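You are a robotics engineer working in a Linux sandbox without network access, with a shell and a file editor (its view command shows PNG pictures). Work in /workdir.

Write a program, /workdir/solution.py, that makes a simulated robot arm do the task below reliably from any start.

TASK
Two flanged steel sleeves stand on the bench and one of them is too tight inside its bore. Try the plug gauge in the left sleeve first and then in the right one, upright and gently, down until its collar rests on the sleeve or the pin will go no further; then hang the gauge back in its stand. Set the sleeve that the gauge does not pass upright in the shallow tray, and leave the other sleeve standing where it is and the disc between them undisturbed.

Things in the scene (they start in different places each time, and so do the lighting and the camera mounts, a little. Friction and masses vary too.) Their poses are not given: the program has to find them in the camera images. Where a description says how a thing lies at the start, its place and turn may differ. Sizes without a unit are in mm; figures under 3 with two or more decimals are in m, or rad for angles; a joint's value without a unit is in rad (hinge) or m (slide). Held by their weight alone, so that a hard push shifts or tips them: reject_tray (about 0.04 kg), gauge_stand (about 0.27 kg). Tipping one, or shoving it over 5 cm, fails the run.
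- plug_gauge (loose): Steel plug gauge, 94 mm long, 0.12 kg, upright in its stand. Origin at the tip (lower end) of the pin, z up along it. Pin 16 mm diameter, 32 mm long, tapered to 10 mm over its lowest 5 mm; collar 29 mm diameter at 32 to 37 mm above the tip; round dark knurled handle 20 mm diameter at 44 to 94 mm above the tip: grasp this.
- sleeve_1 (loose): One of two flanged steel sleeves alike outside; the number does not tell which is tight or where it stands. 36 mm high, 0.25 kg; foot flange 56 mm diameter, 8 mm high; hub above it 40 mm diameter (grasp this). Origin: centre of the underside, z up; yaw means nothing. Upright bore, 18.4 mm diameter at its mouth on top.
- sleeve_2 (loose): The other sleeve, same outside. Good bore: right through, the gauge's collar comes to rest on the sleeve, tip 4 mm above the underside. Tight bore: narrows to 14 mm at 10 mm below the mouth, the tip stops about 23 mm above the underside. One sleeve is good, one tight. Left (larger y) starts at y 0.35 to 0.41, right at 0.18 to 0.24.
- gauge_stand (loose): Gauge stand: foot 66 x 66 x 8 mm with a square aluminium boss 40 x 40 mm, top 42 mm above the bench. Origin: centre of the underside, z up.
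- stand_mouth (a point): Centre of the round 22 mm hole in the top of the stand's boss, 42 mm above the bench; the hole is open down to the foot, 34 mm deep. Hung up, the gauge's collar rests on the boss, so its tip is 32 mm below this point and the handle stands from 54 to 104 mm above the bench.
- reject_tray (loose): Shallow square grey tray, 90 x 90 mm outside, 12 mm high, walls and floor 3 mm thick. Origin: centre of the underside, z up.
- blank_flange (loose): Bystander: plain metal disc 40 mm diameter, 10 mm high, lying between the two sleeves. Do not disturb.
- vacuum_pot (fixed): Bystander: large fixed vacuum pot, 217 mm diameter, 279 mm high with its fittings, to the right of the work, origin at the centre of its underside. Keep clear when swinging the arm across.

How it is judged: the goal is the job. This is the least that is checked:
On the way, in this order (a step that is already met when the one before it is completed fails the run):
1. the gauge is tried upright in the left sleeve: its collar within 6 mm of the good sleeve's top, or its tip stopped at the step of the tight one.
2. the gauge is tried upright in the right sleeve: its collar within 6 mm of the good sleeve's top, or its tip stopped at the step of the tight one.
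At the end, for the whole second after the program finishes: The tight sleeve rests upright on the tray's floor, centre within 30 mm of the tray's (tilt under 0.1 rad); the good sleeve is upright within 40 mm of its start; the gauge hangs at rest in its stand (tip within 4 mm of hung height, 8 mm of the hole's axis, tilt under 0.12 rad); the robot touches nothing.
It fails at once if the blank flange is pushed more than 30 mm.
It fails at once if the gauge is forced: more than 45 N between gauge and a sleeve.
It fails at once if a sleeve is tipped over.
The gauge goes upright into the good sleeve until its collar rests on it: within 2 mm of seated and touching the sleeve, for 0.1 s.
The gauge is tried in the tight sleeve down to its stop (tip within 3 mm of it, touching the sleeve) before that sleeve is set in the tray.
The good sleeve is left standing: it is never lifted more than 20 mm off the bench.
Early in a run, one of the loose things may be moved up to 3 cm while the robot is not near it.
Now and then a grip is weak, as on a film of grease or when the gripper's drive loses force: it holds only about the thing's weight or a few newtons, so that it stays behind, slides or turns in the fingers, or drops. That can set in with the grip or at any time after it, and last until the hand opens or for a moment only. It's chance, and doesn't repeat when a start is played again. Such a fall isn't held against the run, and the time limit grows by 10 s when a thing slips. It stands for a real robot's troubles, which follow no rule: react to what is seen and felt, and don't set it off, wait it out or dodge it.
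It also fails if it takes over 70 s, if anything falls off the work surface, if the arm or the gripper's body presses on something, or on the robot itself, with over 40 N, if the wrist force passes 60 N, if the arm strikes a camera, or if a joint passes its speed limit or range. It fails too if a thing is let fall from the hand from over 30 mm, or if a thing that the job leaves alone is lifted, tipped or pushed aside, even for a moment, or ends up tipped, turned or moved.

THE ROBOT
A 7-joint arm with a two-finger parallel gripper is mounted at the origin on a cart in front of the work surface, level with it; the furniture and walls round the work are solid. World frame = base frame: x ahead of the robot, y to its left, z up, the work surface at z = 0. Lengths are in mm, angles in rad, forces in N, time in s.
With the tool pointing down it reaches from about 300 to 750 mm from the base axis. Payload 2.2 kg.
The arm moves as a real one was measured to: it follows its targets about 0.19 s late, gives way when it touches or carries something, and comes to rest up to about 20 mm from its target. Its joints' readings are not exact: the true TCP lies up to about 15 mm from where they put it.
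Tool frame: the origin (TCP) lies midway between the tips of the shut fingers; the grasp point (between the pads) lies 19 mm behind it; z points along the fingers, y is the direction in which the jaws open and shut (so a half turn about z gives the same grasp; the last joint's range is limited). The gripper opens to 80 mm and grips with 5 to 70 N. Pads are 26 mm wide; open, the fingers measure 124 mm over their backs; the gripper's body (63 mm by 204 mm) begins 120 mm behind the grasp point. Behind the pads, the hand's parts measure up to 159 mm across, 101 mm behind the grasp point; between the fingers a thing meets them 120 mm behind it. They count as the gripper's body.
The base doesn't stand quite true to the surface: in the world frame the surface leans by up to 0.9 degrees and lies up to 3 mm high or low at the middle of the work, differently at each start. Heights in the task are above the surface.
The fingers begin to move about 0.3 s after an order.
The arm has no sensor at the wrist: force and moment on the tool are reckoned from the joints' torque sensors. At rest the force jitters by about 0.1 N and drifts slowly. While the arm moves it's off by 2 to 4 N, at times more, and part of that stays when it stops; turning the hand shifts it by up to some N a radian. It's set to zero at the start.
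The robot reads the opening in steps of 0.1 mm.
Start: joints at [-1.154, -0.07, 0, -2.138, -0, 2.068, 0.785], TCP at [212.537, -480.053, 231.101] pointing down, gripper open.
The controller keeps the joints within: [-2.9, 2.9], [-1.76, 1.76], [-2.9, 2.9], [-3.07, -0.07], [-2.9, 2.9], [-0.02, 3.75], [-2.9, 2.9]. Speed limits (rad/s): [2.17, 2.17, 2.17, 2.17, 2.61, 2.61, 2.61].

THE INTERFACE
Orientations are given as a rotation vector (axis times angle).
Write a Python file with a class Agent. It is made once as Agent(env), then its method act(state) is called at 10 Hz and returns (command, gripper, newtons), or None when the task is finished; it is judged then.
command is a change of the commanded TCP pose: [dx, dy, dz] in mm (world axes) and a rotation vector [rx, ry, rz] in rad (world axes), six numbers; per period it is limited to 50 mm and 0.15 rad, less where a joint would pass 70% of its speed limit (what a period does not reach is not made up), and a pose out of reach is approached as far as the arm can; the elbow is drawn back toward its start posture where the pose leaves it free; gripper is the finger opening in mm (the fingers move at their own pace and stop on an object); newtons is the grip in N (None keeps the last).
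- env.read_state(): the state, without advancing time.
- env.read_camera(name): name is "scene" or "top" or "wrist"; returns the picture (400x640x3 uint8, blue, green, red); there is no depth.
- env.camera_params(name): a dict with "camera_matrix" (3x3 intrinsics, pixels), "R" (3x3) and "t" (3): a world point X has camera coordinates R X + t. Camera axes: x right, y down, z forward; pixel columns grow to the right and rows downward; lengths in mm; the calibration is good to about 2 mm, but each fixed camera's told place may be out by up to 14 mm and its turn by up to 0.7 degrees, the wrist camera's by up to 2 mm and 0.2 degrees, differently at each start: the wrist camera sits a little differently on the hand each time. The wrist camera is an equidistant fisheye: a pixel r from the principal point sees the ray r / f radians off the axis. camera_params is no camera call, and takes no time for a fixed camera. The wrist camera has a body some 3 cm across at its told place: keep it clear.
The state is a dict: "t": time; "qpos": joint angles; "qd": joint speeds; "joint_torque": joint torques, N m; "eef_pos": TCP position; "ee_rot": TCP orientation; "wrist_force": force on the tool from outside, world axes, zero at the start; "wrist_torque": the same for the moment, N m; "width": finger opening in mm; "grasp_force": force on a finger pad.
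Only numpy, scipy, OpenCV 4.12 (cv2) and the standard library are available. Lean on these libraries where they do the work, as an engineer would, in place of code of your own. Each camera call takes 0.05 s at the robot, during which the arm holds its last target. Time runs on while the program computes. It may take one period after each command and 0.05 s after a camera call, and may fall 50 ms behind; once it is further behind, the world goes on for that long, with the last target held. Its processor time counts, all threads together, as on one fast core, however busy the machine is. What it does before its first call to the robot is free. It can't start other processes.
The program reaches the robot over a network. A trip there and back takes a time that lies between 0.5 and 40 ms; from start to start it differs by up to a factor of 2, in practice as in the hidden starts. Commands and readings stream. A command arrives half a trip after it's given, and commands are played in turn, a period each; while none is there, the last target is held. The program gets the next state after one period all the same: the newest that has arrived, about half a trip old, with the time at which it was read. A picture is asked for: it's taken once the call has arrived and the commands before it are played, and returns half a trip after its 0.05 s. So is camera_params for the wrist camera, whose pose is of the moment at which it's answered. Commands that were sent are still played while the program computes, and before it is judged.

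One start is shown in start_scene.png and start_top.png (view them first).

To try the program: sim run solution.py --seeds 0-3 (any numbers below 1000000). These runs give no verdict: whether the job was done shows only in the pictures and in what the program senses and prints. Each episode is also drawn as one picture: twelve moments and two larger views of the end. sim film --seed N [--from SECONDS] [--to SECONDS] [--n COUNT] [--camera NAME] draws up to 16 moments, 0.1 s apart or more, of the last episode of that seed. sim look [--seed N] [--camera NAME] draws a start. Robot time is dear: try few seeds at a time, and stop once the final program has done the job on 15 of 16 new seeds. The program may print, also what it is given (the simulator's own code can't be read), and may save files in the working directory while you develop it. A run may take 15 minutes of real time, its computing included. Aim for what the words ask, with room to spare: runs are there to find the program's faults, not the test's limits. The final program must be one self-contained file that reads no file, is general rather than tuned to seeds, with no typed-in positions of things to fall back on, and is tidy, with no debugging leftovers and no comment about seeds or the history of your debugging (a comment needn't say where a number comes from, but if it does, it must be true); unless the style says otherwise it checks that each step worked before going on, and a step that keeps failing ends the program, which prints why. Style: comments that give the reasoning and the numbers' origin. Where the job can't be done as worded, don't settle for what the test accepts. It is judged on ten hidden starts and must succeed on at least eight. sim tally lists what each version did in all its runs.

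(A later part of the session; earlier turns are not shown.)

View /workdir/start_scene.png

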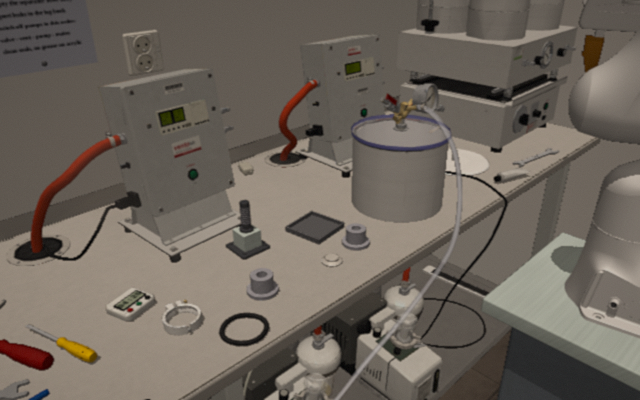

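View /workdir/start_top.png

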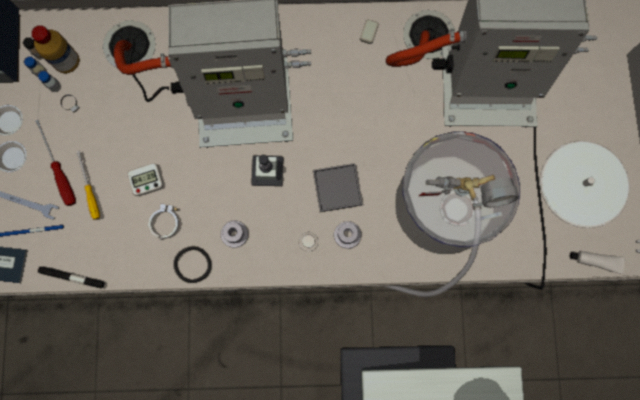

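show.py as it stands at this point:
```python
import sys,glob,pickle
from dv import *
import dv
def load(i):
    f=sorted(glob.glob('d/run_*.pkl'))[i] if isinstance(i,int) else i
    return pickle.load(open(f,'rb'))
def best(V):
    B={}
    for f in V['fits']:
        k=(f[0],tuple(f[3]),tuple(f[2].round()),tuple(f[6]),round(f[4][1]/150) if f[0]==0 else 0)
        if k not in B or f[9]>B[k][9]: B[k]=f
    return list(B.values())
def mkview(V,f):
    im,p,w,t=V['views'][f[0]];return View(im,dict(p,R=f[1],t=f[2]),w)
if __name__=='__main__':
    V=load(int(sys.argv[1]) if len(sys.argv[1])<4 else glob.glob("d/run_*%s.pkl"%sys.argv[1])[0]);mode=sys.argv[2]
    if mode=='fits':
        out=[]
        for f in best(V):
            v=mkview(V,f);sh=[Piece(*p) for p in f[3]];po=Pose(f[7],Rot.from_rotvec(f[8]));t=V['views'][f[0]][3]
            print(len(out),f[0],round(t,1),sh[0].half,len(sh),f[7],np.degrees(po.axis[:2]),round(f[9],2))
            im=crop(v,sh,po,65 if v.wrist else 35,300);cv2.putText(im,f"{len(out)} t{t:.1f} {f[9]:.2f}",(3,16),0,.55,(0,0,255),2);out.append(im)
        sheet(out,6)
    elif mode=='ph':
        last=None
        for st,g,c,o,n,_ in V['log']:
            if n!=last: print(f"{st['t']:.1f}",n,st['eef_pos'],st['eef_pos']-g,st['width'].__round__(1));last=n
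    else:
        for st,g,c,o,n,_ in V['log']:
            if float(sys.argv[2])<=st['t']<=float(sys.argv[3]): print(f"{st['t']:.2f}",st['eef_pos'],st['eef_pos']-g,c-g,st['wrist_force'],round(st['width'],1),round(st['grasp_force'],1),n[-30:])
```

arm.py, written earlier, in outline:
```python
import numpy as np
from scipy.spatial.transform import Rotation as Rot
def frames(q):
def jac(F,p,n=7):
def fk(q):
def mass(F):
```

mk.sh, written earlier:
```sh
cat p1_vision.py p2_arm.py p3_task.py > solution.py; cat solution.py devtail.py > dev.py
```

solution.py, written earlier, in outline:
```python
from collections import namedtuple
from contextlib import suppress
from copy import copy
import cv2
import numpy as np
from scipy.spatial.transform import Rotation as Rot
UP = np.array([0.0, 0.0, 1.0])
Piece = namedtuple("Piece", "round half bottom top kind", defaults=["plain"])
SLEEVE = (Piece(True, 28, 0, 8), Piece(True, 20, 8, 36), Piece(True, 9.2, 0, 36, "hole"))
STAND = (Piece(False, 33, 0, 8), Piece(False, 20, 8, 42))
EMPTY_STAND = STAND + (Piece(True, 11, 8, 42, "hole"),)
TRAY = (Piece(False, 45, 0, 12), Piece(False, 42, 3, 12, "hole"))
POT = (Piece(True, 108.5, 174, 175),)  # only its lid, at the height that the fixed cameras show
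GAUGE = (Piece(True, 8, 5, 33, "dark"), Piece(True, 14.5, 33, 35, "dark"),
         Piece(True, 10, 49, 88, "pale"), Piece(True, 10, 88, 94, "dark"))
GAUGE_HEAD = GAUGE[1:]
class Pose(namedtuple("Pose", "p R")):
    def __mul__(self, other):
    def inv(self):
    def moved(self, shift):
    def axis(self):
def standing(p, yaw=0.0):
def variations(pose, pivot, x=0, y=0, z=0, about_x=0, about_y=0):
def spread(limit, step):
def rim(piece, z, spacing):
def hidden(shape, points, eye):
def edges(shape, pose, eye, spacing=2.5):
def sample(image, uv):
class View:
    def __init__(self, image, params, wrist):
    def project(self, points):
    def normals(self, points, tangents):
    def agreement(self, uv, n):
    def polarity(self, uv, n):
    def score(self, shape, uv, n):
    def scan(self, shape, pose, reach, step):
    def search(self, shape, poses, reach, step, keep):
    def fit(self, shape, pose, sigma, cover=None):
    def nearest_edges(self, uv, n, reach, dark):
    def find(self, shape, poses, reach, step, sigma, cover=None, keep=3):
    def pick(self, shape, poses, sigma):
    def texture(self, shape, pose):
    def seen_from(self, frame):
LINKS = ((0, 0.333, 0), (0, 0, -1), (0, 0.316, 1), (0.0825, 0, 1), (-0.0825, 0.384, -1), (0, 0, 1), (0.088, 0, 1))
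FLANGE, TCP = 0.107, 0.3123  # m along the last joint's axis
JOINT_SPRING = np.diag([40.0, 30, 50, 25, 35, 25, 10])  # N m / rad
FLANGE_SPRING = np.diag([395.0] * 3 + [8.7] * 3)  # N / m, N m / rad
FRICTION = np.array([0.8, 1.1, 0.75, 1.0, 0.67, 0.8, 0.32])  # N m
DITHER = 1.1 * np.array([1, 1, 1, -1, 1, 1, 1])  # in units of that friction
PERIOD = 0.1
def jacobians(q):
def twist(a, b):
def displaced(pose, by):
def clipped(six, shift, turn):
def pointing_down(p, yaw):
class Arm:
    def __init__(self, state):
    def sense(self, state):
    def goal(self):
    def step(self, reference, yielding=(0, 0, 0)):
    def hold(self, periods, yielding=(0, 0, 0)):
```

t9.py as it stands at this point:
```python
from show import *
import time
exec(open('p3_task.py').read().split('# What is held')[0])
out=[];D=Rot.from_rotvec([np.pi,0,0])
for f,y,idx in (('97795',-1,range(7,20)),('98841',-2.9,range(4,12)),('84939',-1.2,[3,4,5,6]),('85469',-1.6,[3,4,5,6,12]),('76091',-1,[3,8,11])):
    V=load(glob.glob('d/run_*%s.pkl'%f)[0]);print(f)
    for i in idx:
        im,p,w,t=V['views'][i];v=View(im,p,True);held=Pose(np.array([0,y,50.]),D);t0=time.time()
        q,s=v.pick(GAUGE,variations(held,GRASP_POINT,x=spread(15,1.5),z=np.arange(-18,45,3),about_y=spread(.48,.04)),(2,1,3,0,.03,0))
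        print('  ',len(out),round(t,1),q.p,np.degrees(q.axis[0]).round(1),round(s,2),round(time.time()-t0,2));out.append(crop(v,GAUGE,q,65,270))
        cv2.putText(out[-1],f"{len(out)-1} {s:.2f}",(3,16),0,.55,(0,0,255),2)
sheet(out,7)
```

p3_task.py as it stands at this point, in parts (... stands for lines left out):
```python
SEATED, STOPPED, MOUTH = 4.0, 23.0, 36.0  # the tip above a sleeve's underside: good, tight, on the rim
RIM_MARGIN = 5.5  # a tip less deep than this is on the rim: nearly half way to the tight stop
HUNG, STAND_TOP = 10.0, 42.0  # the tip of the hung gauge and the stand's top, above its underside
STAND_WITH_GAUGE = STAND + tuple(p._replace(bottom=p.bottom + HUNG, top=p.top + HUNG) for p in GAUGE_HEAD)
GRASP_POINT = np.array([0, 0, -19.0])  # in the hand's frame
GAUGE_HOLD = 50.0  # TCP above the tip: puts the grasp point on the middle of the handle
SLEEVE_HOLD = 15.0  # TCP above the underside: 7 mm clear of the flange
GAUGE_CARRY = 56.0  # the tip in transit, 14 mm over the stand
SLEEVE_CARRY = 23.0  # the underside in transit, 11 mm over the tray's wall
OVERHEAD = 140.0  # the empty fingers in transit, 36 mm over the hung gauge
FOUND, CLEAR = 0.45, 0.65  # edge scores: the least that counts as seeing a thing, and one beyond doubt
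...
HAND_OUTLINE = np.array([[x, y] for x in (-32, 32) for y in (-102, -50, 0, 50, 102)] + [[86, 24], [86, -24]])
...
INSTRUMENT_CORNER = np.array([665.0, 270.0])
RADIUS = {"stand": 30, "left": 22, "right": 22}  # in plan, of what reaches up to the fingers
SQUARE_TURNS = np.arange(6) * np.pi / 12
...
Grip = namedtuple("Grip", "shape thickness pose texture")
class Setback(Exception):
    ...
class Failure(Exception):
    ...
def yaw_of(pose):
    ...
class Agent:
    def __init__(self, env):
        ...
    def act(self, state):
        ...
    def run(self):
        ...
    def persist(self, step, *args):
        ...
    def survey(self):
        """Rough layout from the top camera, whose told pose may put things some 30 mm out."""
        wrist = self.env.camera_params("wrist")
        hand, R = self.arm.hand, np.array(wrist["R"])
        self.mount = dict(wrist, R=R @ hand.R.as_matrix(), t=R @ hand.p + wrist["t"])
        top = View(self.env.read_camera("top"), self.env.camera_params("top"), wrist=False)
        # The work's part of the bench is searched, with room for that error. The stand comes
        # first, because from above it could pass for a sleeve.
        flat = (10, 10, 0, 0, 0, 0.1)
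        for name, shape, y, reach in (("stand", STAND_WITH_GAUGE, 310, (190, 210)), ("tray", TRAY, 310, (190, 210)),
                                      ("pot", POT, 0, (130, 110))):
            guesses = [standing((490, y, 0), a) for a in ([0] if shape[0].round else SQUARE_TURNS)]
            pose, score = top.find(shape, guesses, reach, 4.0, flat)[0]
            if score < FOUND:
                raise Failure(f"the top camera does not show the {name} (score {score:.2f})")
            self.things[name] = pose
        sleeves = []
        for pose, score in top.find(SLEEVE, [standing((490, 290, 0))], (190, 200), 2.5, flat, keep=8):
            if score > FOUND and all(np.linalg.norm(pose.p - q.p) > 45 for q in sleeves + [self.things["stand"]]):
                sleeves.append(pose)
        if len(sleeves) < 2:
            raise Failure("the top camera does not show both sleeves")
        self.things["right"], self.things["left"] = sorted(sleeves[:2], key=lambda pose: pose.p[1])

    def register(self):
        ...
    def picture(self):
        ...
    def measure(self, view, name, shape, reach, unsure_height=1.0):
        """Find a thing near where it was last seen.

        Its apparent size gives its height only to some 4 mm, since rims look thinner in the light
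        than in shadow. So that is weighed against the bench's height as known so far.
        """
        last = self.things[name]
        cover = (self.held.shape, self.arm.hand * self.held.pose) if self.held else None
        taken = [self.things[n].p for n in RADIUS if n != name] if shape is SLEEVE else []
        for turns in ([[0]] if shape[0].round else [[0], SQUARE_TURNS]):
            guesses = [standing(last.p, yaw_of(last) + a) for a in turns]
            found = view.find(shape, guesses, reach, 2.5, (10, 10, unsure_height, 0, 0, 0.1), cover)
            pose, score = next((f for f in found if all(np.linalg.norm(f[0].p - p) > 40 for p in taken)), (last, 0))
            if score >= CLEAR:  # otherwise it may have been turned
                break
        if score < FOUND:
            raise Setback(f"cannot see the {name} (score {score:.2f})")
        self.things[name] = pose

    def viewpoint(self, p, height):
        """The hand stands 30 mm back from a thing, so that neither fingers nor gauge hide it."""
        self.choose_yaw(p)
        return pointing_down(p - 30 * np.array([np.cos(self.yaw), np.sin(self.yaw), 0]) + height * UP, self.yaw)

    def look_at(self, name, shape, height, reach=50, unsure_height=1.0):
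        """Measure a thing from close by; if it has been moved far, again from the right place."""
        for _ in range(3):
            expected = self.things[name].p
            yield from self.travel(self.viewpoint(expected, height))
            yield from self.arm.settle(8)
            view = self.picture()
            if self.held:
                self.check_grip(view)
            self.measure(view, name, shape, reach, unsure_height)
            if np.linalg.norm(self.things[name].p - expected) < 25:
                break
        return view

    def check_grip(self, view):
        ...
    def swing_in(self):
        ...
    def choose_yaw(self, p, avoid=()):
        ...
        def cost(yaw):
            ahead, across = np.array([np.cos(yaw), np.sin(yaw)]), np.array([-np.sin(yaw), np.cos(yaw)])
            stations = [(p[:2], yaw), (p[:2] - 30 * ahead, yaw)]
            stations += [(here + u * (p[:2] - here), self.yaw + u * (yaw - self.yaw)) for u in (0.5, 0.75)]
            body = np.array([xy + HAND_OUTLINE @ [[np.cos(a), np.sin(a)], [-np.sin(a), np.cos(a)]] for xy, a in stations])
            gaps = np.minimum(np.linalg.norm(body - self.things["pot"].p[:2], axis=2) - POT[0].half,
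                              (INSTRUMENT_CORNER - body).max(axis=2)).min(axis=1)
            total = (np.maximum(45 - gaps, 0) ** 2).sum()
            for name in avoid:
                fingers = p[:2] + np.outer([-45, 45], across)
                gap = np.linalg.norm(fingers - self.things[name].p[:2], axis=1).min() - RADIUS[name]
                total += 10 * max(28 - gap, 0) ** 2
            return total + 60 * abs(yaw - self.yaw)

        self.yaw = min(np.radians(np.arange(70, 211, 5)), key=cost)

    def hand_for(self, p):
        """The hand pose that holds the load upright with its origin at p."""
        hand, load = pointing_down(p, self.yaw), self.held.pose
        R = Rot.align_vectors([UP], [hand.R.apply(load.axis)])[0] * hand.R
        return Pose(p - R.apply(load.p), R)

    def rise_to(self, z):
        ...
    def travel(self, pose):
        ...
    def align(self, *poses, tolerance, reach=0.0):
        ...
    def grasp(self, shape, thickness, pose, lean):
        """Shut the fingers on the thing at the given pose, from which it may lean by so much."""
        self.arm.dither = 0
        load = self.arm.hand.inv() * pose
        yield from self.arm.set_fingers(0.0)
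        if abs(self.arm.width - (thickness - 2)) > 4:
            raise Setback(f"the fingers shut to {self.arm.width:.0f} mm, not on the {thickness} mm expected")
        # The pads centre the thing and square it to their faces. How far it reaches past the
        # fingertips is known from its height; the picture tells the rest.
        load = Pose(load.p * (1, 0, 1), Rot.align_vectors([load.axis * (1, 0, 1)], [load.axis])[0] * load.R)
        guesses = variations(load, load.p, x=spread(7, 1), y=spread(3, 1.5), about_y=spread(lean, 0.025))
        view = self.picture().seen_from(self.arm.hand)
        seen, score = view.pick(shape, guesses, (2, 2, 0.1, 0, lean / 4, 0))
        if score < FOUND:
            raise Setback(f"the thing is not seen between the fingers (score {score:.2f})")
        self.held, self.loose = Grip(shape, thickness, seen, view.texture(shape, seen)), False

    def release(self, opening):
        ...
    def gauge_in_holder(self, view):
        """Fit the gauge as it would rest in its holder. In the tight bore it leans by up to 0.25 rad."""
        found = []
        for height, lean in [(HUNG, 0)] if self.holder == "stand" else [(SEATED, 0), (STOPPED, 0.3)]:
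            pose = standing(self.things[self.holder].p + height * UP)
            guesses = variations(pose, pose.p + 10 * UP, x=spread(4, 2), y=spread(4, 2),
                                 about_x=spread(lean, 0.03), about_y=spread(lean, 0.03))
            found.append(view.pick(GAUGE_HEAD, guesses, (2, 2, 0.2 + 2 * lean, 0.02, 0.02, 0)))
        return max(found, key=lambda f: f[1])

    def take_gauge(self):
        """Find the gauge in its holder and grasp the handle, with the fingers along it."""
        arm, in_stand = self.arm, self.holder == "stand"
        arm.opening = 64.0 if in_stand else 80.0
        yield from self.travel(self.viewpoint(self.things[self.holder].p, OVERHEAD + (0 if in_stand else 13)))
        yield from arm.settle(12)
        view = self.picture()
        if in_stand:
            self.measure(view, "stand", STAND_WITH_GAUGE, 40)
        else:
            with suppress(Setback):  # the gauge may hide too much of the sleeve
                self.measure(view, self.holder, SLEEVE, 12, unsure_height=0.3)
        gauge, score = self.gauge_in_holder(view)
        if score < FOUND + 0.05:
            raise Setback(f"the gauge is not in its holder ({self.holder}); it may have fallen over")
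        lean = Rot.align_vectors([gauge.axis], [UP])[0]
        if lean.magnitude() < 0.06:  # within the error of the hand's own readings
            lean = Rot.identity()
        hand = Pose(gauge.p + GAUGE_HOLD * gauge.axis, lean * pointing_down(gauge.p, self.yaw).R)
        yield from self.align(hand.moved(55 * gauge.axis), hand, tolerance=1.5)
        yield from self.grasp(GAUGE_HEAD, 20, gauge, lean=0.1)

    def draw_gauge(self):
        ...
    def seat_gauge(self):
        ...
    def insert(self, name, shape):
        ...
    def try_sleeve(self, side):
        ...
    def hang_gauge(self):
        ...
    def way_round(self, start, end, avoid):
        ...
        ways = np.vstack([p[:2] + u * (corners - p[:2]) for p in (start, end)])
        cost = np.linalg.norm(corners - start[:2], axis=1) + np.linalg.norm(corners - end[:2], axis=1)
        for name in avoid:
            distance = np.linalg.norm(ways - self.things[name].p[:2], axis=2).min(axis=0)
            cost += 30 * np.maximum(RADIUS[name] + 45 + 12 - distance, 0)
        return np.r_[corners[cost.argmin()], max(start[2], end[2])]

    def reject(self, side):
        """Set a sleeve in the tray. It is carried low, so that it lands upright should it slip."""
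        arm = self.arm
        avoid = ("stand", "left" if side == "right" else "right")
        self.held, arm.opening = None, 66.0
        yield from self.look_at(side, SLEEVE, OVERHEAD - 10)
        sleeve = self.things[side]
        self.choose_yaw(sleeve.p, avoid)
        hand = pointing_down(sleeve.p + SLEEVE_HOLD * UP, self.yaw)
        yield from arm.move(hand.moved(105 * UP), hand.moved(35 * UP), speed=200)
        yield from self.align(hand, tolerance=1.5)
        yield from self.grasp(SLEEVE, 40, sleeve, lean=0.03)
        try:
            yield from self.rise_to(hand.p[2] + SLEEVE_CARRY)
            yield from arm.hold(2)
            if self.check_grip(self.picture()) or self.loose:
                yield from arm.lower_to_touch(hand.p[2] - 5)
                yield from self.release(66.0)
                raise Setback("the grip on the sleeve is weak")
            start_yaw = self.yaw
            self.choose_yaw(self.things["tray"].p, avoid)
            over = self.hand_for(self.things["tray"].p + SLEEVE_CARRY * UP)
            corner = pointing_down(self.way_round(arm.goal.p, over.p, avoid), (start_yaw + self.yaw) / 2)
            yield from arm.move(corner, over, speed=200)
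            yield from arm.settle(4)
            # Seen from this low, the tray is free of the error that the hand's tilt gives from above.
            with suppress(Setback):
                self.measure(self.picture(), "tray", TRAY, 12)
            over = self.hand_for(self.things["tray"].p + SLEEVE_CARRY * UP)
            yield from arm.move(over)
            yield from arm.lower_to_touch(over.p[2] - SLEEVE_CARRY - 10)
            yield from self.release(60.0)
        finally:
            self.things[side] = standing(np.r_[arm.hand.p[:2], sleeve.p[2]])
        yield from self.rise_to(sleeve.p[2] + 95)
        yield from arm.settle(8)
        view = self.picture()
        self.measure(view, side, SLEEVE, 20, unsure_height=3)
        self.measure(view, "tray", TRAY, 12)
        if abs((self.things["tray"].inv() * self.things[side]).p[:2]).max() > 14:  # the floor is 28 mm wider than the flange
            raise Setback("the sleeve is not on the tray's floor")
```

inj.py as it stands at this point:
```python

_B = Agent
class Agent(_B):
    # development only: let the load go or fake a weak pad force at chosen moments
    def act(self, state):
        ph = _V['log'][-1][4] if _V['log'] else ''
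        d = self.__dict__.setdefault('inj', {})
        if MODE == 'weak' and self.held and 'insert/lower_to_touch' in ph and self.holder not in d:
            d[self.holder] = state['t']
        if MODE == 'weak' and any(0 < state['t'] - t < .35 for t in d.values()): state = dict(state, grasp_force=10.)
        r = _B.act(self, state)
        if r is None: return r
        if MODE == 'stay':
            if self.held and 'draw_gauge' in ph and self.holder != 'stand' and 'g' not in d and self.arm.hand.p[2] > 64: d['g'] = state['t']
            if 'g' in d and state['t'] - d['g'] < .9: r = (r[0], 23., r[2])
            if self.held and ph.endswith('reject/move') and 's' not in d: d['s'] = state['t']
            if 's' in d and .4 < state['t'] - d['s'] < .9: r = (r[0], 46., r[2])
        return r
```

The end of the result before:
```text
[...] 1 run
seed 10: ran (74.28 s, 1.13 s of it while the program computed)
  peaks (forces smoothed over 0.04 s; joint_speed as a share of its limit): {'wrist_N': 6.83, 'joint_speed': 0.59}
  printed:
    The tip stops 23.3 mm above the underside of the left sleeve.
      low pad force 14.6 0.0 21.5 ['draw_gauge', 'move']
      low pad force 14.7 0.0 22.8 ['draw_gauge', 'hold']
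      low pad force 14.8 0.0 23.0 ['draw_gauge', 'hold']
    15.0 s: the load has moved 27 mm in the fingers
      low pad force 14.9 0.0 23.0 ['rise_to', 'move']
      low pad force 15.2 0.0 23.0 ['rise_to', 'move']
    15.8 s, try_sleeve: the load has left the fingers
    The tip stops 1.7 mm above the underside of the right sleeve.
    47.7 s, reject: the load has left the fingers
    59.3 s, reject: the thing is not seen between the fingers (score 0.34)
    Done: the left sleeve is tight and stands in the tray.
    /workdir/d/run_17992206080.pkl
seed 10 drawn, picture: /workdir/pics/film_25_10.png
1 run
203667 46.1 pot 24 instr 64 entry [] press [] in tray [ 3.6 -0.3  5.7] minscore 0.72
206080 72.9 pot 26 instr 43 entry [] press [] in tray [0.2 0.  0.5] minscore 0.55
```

```bash
cd /workdir; python3 show.py 06080 fits | sed -n 15,60p; python3 show.py 06080 ph | sed -n '16,$p' | cut -c1-150 | sed 's/persist.//'
```

View /workdir/m.png

```text
14 6 13.9 14.5 3 [ 1.5 -2.9 48.3] [1.9 0. ] 0.88
15 7 14.8 14.5 3 [ 1.5 -2.8 54.3] [1.9 0. ] 0.56
16 7 14.8 14.5 3 [ 3.2 -3.6 74.6] [-6.  0.] 0.79
17 8 17.1 28 3 [410.7 320.5   1. ] [0. 0.] 0.55
18 8 17.1 14.5 3 [413.2 325.4   5. ] [0.5 1. ] 0.28
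19 8 17.1 14.5 3 [411.4 319.4  22.6] [17.  15.6] 0.78
20 9 21.5 14.5 3 [ 6.  -3.2 49.5] [-5.7  0. ] 0.8
21 10 23.4 14.5 3 [ 6.  -3.3 49.5] [-5.7  0. ] 0.82
22 11 25.4 14.5 3 [ 6.  -3.2 49.3] [-5.7  0. ] 0.81
23 11 25.4 28 3 [418.8 187.3   1.2] [0. 0.] 0.77
24 12 29.3 14.5 3 [ 6.  -3.2 49.4] [-5.7  0. ] 0.84
25 13 30.4 14.5 3 [ 6.  -3.2 49.3] [-5.7  0. ] 0.81
26 14 32.4 14.5 3 [ 6.  -3.2 49.8] [-5.7  0. ] 0.83
27 14 32.4 33 3 [578.8 358.   -0.2] [0. 0.] 0.98
28 15 36.5 14.5 3 [ 6.  -3.2 49.7] [-5.7  0. ] 0.85
29 16 38.6 14.5 3 [582.4 355.3   9.8] [-1.3  0.5] 0.89
30 17 40.1 45 2 [536.9 194.1  -2. ] [0. 0.] 0.8
31 18 41.7 28 3 [405.  312.6   0.9] [0. 0.] 0.74
32 19 44.9 28 3 [ 2.3 -3.2 15.3] [-0.4  0. ] 0.91
33 20 45.7 28 3 [ 2.3 -3.1 14.9] [-0.4  0. ] 0.91
34 21 47.4 45 2 [547.5 183.4  -3.1] [0. 0.] 0.65
35 22 49.6 28 3 [485.6 205.9   0.4] [0. 0.] 0.55
36 23 53.4 28 3 [477.3 207.6  -0.1] [0. 0.] 0.57
37 24 59.1 28 3 [-6.9 -2.7 14.7] [ 1.2 -0. ] 0.34
38 25 62.7 28 3 [485.3 200.1   0.2] [0. 0.] 0.57
39 26 66.2 28 3 [ 2.8 -2.  14.4] [ 1.7 -0. ] 0.6
40 27 67.0 28 3 [ 2.8 -2.2 14.6] [ 1.7 -0. ] 0.65
41 28 69.1 45 2 [547.3 180.6  -3.6] [0. 0.] 0.81
42 29 72.8 28 3 [549.7 182.8   0.5] [0. 0.] 0.85
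43 29 72.8 45 2 [546.  180.3  -4.5] [0. 0.] 0.82
13.7 try_sleeve/insert/seat_gauge/lower_to_touch/hold [413.6 325.6  72.2] [-0.  -0.4  9. ] 17.1
14.0 try_sleeve/insert/draw_gauge/move [413.5 325.6  72.2] [ 0.   0.  -2.4] 17.1
14.7 try_sleeve/insert/draw_gauge/hold [415.1 325.6  95.1] [ 1.5 -0.1 -9.8] 22.8
14.9 try_sleeve/insert/draw_gauge/seat_gauge/rise_to/move [415.7 326.6 108.3] [2.2 1.  1. ] 23.0
15.6 try_sleeve/insert/draw_gauge/seat_gauge/align/move [412.9 324.1 110.7] [-0.3 -1.6 -9.8] 23.0
15.8 try_sleeve/insert/draw_gauge/take_gauge/travel/rise_to/move [415.9 328.3 123. ] [ 0.   0.  -2.3] 1.2
16.4 try_sleeve/insert/draw_gauge/take_gauge/travel/move [416.8 327.3 143.9] [ -1.6  -0.4 -10.1] 25.2
16.9 try_sleeve/insert/draw_gauge/take_gauge/settle/hold [428.9 323.  155. ] [-11.6  -0.1   1. ] 75.3
17.2 try_sleeve/insert/draw_gauge/take_gauge/align/move [439.5 323.  153.1] [-1.  -0.4 -0.4] 80.0
19.4 try_sleeve/insert/draw_gauge/take_gauge/align/settle/hold [431.1 337.5  74.1] [4.9 4.4 5.7] 80.0
20.5 try_sleeve/insert/draw_gauge/take_gauge/grasp/set_fingers/hold [427.2 334.1  67.7] [ 1.   1.  -0.7] 80.0
21.6 try_sleeve/insert/draw_gauge/move [427.3 333.8  67.7] [ 1.3  0.9 -0.8] 17.1
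23.4 try_sleeve/insert/draw_gauge/hold [405.6 319.5 100.9] [-1.3 -0.4 -5.9] 17.1
23.6 try_sleeve/insert/look_at/travel/move [406.  319.4 108.8] [-1.4  1.2  2. ] 17.1
25.2 try_sleeve/insert/look_at/settle/hold [441.2 167.8 105.8] [-4.   4.1  0.4] 17.1
25.5 try_sleeve/insert/seat_gauge/align/move [443.  162.3 105.7] [-0.9 -2.7  0.9] 17.1
26.3 try_sleeve/insert/seat_gauge/align/settle/hold [426.1 184.1  97.7] [ 4.1 -4.5  1.7] 17.1
26.8 try_sleeve/insert/seat_gauge/lower_to_touch [421.3 188.3  96.6] [-0.7 -0.2  3. ] 17.1
29.1 try_sleeve/insert/seat_gauge/lower_to_touch/hold [421.8 188.5  52.8] [-0.2 -0.   9. ] 17.1
29.4 hang_gauge/insert/draw_gauge/move [421.9 188.6  52.8] [ 0.   0.  -1.9] 17.1
30.3 hang_gauge/insert/draw_gauge/hold [421.4 188.8 101. ] [-0.5  0.3 -6. ] 17.1
30.5 hang_gauge/insert/look_at/travel/move [422.  188.8 108.3] [-2.  -1.7  1.3] 17.1
32.2 hang_gauge/insert/look_at/settle/hold [598.9 348.2 103.9] [-12.7 -10.8  -1. ] 17.1
32.5 hang_gauge/insert/seat_gauge/align/move [613.2 357.  101.3] [ 4.  -2.2 -3.3] 17.1
33.2 hang_gauge/insert/seat_gauge/align/settle/hold [594.1 365.4  98. ] [14.2  4.2 -2.6] 17.1
34.2 hang_gauge/insert/seat_gauge/lower_to_touch [579.1 361.3 100.8] [-0.8  0.1  2.6] 17.1
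36.3 hang_gauge/insert/seat_gauge/lower_to_touch/hold [580.6 360.5  59.5] [ 0.8 -0.7  9. ] 17.1
36.6 hang_gauge/release/set_fingers/hold [580.8 360.6  59.4] [0. 0. 0.] 17.1
37.5 hang_gauge/rise_to/move [580.6 360.5  59.5] [-0.1 -0.  -2.1] 50.0
38.5 hang_gauge/hold [580.6 360.8 133.8] [-0.2  0.2 -6. ] 50.0
38.7 look_at/travel/move [580.9 360.3 140.5] [0.2 3.5 0.7] 50.0
39.9 look_at/settle/hold [576.1 214.3 140.9] [-0.3 14.1  1. ] 50.0
40.2 reject/look_at/travel/move [577.7 199.1 140.7] [ 3.6 -3.3  1. ] 50.0
41.5 reject/look_at/settle/hold [444.5 327.9 132.8] [ 7.8 -7.6  1.5] 66.0
41.8 reject/move [436.3 335.3 132.3] [1.6 1.2 1.6] 66.0
43.0 reject/align/move [402.9 309.8  61.8] [-2.1 -2.8 12.9] 66.0
43.7 reject/align/settle/hold [404.2 310.7  25.8] [-0.8 -1.9  9.8] 66.0
44.2 reject/grasp/set_fingers/hold [405.2 313.7  16.3] [0.2 1.1 0.4] 66.0
45.0 reject/rise_to/move [405.3 313.6  16.2] [ 0.3  1.  -2.1] 37.7
45.6 reject/hold [402.3 311.   24.4] [ -2.7  -1.6 -14.5] 37.7
45.8 reject/move [405.8 312.6  37.1] [-1.2  1.7 -1.8] 37.7
47.2 reject/settle/hold [528.7 203.3  39.5] [-8.5  5.3  3.1] 46.1
47.5 reject/move [536.4 196.8  36.4] [-3.6  1.6  0.3] 21.2
47.7 reject/look_at/travel/rise_to/move [536.4 197.3  36.5] [ 0.   0.  -2.2] 4.5
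48.8 reject/look_at/travel/move [535.9 198.  123.8] [-3.2 -0.8 -7.1] 65.8
49.3 reject/look_at/settle/hold [547.9 208.2 133.2] [-14.4  -4.1   2.3] 66.0
49.7 reject/look_at/travel/move [562.5 213.1 129.7] [ 0.4  0.9 -1.2] 66.0
53.1 reject/look_at/settle/hold [475.7 178.1 131.5] [0.3 0.4 1.1] 66.0
53.5 reject/move [475.4 177.2 131.3] [-0.  -0.6  1. ] 66.0
57.2 reject/align/move [476.9 207.4  52.6] [-0.4 -0.3  4.6] 66.0
57.9 reject/align/settle/hold [475.9 206.2  22.9] [-1.4 -1.5  8. ] 66.0
58.4 reject/grasp/set_fingers/hold [477.7 207.2  14.8] [ 0.4 -0.4 -0.1] 66.0
59.2 reject/look_at/travel/rise_to/move [478.4 208.   15.9] [ 1.1  0.4 -0.9] 36.2
60.6 reject/look_at/travel/move [477.6 207.  122.2] [ 0.2 -0.5 -7.7] 66.0
62.5 reject/look_at/settle/hold [488.9 181.  130.2] [-1.1  0.6  0.2] 66.0
62.8 reject/move [488.9 181.  130.2] [-1.   0.2  0.4] 66.0
64.5 reject/align/move [485.  199.6  58.8] [-0.4 -0.5 10.6] 66.0
65.2 reject/align/settle/hold [484.7 199.6  24.4] [-0.6 -0.5  9.2] 66.0
65.5 reject/grasp/set_fingers/hold [484.6 199.6  14.5] [-0.8 -0.5 -0.7] 66.0
66.3 reject/rise_to/move [487.4 200.8  16.8] [ 2.1  0.7 -0.8] 36.5
66.8 reject/hold [482.5 198.8  22.2] [ -2.9  -1.3 -16.1] 36.5
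67.0 reject/move [486.  200.3  34.6] [ 0.1  0.3 -3.7] 36.5
68.9 reject/settle/hold [546.7 181.9  33. ] [-3.1  1.6 -1.2] 35.5
69.2 reject/move [549.9 179.4  32.9] [ 0.2  0.4 -1. ] 35.5
69.5 reject/lower_to_touch [550.1 178.5  33. ] [0.5 0.9 1.7] 35.5
70.5 reject/lower_to_touch/hold [551.6 178.8  18.1] [2.  1.2 9. ] 35.5
70.8 reject/release/set_fingers/hold [551.7 178.8  17.6] [0. 0. 0.] 35.5
71.6 reject/rise_to/move [552.5 179.3  18.5] [ 0.8  0.5 -1.3] 60.0
72.6 reject/settle/hold [553.5 179.3  89.3] [ 1.8  0.5 -5.9] 60.0
72.9  [553.2 179.9  97.1] [1.5 1.2 1.9] 60.0
```

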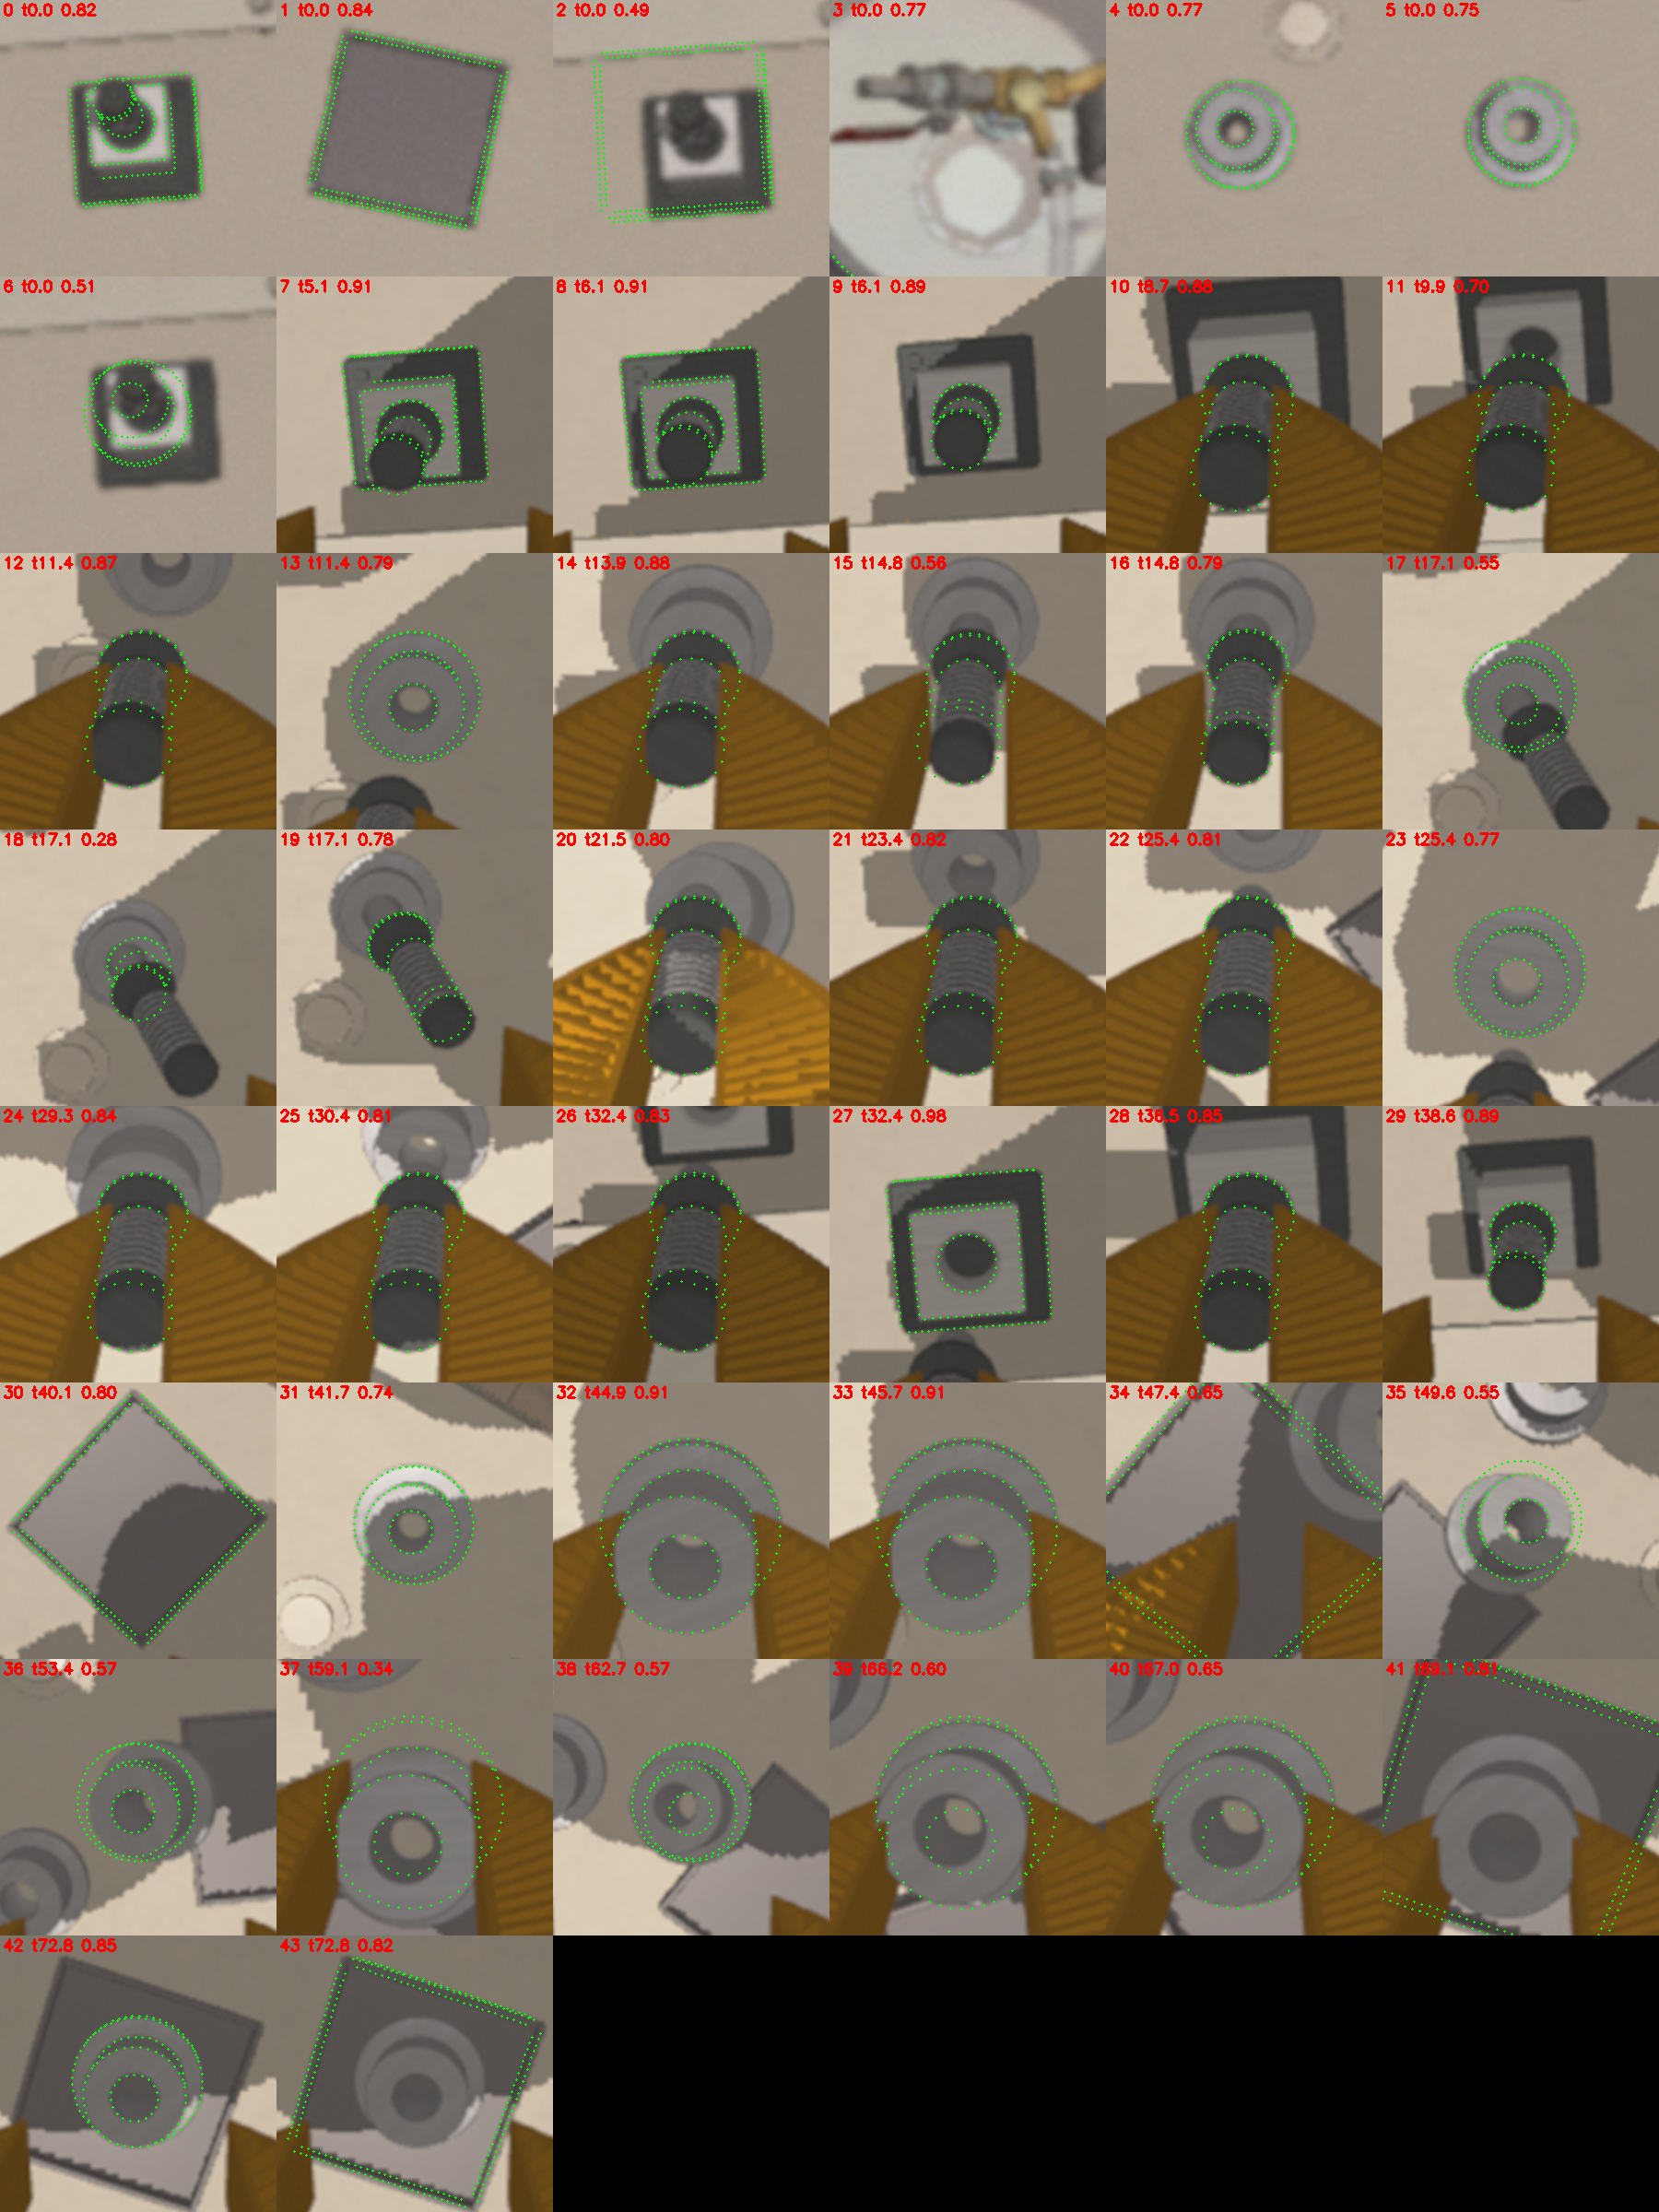

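```bash
cd /workdir; python3 - <<'E'
s=open('p3_task.py').read()
def rep(a,b):
    global s
    assert s.count(a)==1,(a,s.count(a));s=s.replace(a,b)
def between(a,b,c):
    global s
    i=s.index(a);j=s.index(b,i);s=s[:i]+c+s[j:]
rep("leans by up to 0.25 rad","leans by up to 0.4 rad")
rep("(STOPPED, 0.3)]","(STOPPED, 0.42)]")
rep("about_x=spread(lean, 0.03), about_y=spread(lean, 0.03))","about_x=spread(lean, 0.035), about_y=spread(lean, 0.035))")
rep("def viewpoint(self, p, height):","def viewpoint(self, p, height, avoid=()):")
rep("        self.choose_yaw(p)\n","        self.choose_yaw(p, avoid)\n")
rep("reach=50, unsure_height=1.0):","reach=50, unsure_height=1.0, avoid=()):")
rep("self.viewpoint(expected, height))","self.viewpoint(expected, height, avoid))")
rep("total + 60 * abs","total + 200 * abs")
between("        lean = Rot.align_vectors([gauge.axis]","        yield from self.align(hand.moved(55","        hand = self.hand_on(gauge, GAUGE_HOLD)\n")
rep('''    def hand_for(self''','''    def hand_on(self, thing, hold):
        """The hand pose for grasping a standing thing, with the fingers along its axis."""
        lean = Rot.align_vectors([thing.axis], [UP])[0]
        if lean.magnitude() < 0.06:  # within the error of the hand's own readings
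            lean = Rot.identity()
        return Pose(thing.p + hold * thing.axis, lean * pointing_down(thing.p, self.yaw).R)

    def hand_for(self''')
between("        if abs(self.arm.width - (thickness","        # The pads centre","")
rep('''        if score < FOUND:
            raise Setback(f"the thing is not seen between the fingers (score {score:.2f})")
''','''        width = self.arm.width
        if abs(width - (thickness - 2)) > 4 or score < FOUND - 0.05:  # the soft pads give 2 to 3 mm
            yield from self.release(70.0)
            raise Setback(f"bad grasp (fingers {width:.0f} mm apart, score {score:.2f})")
''')
between("    def reject(self","        try:\n            yield from self.rise_to(hand",'''    def reject(self, side):
        """Set a sleeve in the tray. It is carried low, so that it lands upright should it slip."""
        arm = self.arm
        avoid = ("stand", "left" if side == "right" else "right")
        self.held, arm.opening = None, 66.0
        view = yield from self.look_at(side, SLEEVE, OVERHEAD - 10, avoid=avoid)
        bench = self.things[side].p[2]
        sleeve = self.sleeve_as_it_rests(view, side)
        hand = self.hand_on(sleeve, SLEEVE_HOLD)
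        yield from arm.move(hand.moved(105 * sleeve.axis), hand.moved(35 * sleeve.axis), speed=200)
        yield from self.align(hand, tolerance=1.5)
        yield from self.grasp(SLEEVE, 40, sleeve, lean=0.03)
''')
rep('''            yield from self.rise_to(hand.p[2] + SLEEVE_CARRY)
''','''            yield from arm.move(self.hand_for(np.r_[(arm.goal * self.held.pose).p[:2], bench + SLEEVE_CARRY]), speed=150)
''')
rep("np.r_[arm.hand.p[:2], sleeve.p[2]]","np.r_[arm.hand.p[:2], bench]")
rep("self.rise_to(sleeve.p[2] + 95)","self.rise_to(bench + 95)")
rep('''    def reject(self''','''    def sleeve_as_it_rests(self, view, side):
        """The sleeve's pose with its tilt: after a fall it may lean on the tray's wall or on the disc."""
        upright, score = view.fit(SLEEVE, self.things[side], (1, 1, 0, 0, 0, 0))
        if score < CLEAR + 0.05:
            guesses = variations(upright, upright.p + 25 * UP, x=spread(6, 1.5), y=spread(6, 1.5), z=6,
                                 about_x=spread(0.3, 0.05), about_y=spread(0.3, 0.05))
            tilted, tilted_score = view.pick(SLEEVE, guesses, (2, 2, 0.5, 0.05, 0.05, 0))
            if tilted_score > score + 0.1 and tilted.axis[2] < np.cos(0.1):
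                return tilted
        return upright

    def reject(self''')
open('p3_task.py','w').write(s)
E
sh mk.sh; cat > t12.py <<'E'
from show import *
import solution as S,time
A=S.Agent(None)
for f in sorted(glob.glob('d/run*')):
    V=load(f)
    for b in best(V):
        if b[0]>0 and b[3][0][1]==28 and b[6][0]==10 and V['views'][b[0]][3]>28:
            v=mkview(V,b);v=S.View(v.image,dict(camera_matrix=v.K,R=v.R,t=v.t),True);A.things={'left':S.standing(b[7])};t=time.time();q=A.sleeve_as_it_rests(v,'left')
            if q.axis[2]<.999 or time.time()-t>.1:print(f[-9:],round(V['views'][b[0]][3]),b[7],q.p,np.degrees(q.axis[:2]),round(v.fit(S.SLEEVE,q,(1,1,0,0,0,0))[1],2),round(time.time()-t,2))
E
python3 t12.py; sed -i "s#'insert/lower_to_touch' in ph#'seat_gauge/lower_to_touch' in ph#" inj.py
(cat dev.py; echo "MODE='weak'"; cat inj.py) > dev_weak.py; (cat dev.py; echo "MODE='stay'"; sed "s/if self.held and 'draw_gauge'/if 0 and 'draw_gauge'/" inj.py) > dev_stay.py;  sim run dev_weak.py --seeds 15; sim run dev_stay.py --seeds 10
```

```text
85469.pkl 35 [359.3 227.1 -11.8] [359.3 227.1 -11.8] [0. 0.] 0.65 0.74
85469.pkl 44 [364.9 232.4 -11.4] [364.9 232.4 -11.4] [0. 0.] 0.66 0.52
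85469.pkl 52 [370.7 237.5 -11.1] [370.7 237.5 -11.1] [0. 0.] 0.67 0.64
85469.pkl 60 [376.4 242.6 -10.9] [376.3 242.6 -10.9] [0. 0.] 0.65 0.94
89778.pkl 33 [361.  227.5  -7.6] [361.  227.5  -7.6] [0. 0.] 0.62 0.8
89778.pkl 41 [358.7 225.7  -7.7] [358.7 225.7  -7.7] [0. 0.] 0.63 0.65
89778.pkl 47 [352.1 218.5  -7.5] [352.1 218.5  -7.5] [0. 0.] 0.64 0.57
90310.pkl 34 [391.3 269.8  -0.4] [391.4 269.8  -0.4] [0. 0.] 0.69 0.7
93601.pkl 32 [460.7 275.1  -1.4] [460.7 275.1  -1.4] [0. 0.] 0.58 0.98
06080.pkl 50 [485.6 205.9   0.4] [495.8 202.1   8.6] [-15.9   5.1] 0.79 0.92
06080.pkl 53 [477.3 207.6  -0.1] [488.3 205.8   8.9] [-16.4   4. ] 0.77 0.92
06080.pkl 63 [485.3 200.1   0.2] [486.7 200.2   5.9] [-14.9   2.2] 0.81 0.95
seed 15: ran (76.45 s, 2.4 s of it while the program computed)
  peaks (forces smoothed over 0.04 s; joint_speed as a share of its limit): {'wrist_N': 6.22, 'joint_speed': 0.6}
  printed:
      low pad force 10.1 5.9 18.4 ['draw_gauge', 'move']
      low pad force 10.2 5.9 18.4 ['draw_gauge', 'move']
      low pad force 10.3 5.9 18.4 ['draw_gauge', 'move']
      low pad force 10.4 5.9 18.4 ['draw_gauge', 'move']
      low pad force 10.5 5.9 18.4 ['draw_gauge', 'move']
    11.2 s, try_sleeve: the load has left the fingers
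    The tip stops 21.4 mm above the underside of the left sleeve.
    29.1 s: the load has moved 6 mm in the fingers
    33.3 s, try_sleeve: the grip on the gauge is weak
    The tip stops 3.8 mm above the underside of the right sleeve.
    Done: the left sleeve is tight and stands in the tray.
    /workdir/d/run_17992210750.pkl
seed 15 drawn, picture: /workdir/pics/film_26_15.png
1 run
seed 10: ran (42.51 s, 0.42 s of it while the program computed)
  peaks (forces smoothed over 0.04 s; joint_speed as a share of its limit): {'wrist_N': 5.7, 'joint_speed': 0.59}
  printed:
    The tip stops 23.2 mm above the underside of the left sleeve.
    The tip stops 4.5 mm above the underside of the right sleeve.
      low pad force 37.3 1.1 40.7 ['reject', 'move']
      low pad force 37.4 1.2 45.3 ['reject', 'move']
      low pad force 37.5 0.7 45.9 ['reject', 'move']
      low pad force 37.6 0.5 46.1 ['reject', 'move']
      low pad force 37.7 0.0 46.1 ['reject', 'move']
    38.2 s, reject: the load has left the fingers
    40.3 s, reject: cannot see the left (score 0.19)
    40.8 s, reject: cannot see the left (score 0.20)
    41.2 s, reject: cannot see the left (score 0.20)
    Giving up: reject keeps failing
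    /workdir/d/run_17992212147.pkl
seed 10 drawn, picture: /workdir/pics/film_27_10.png
1 run
```

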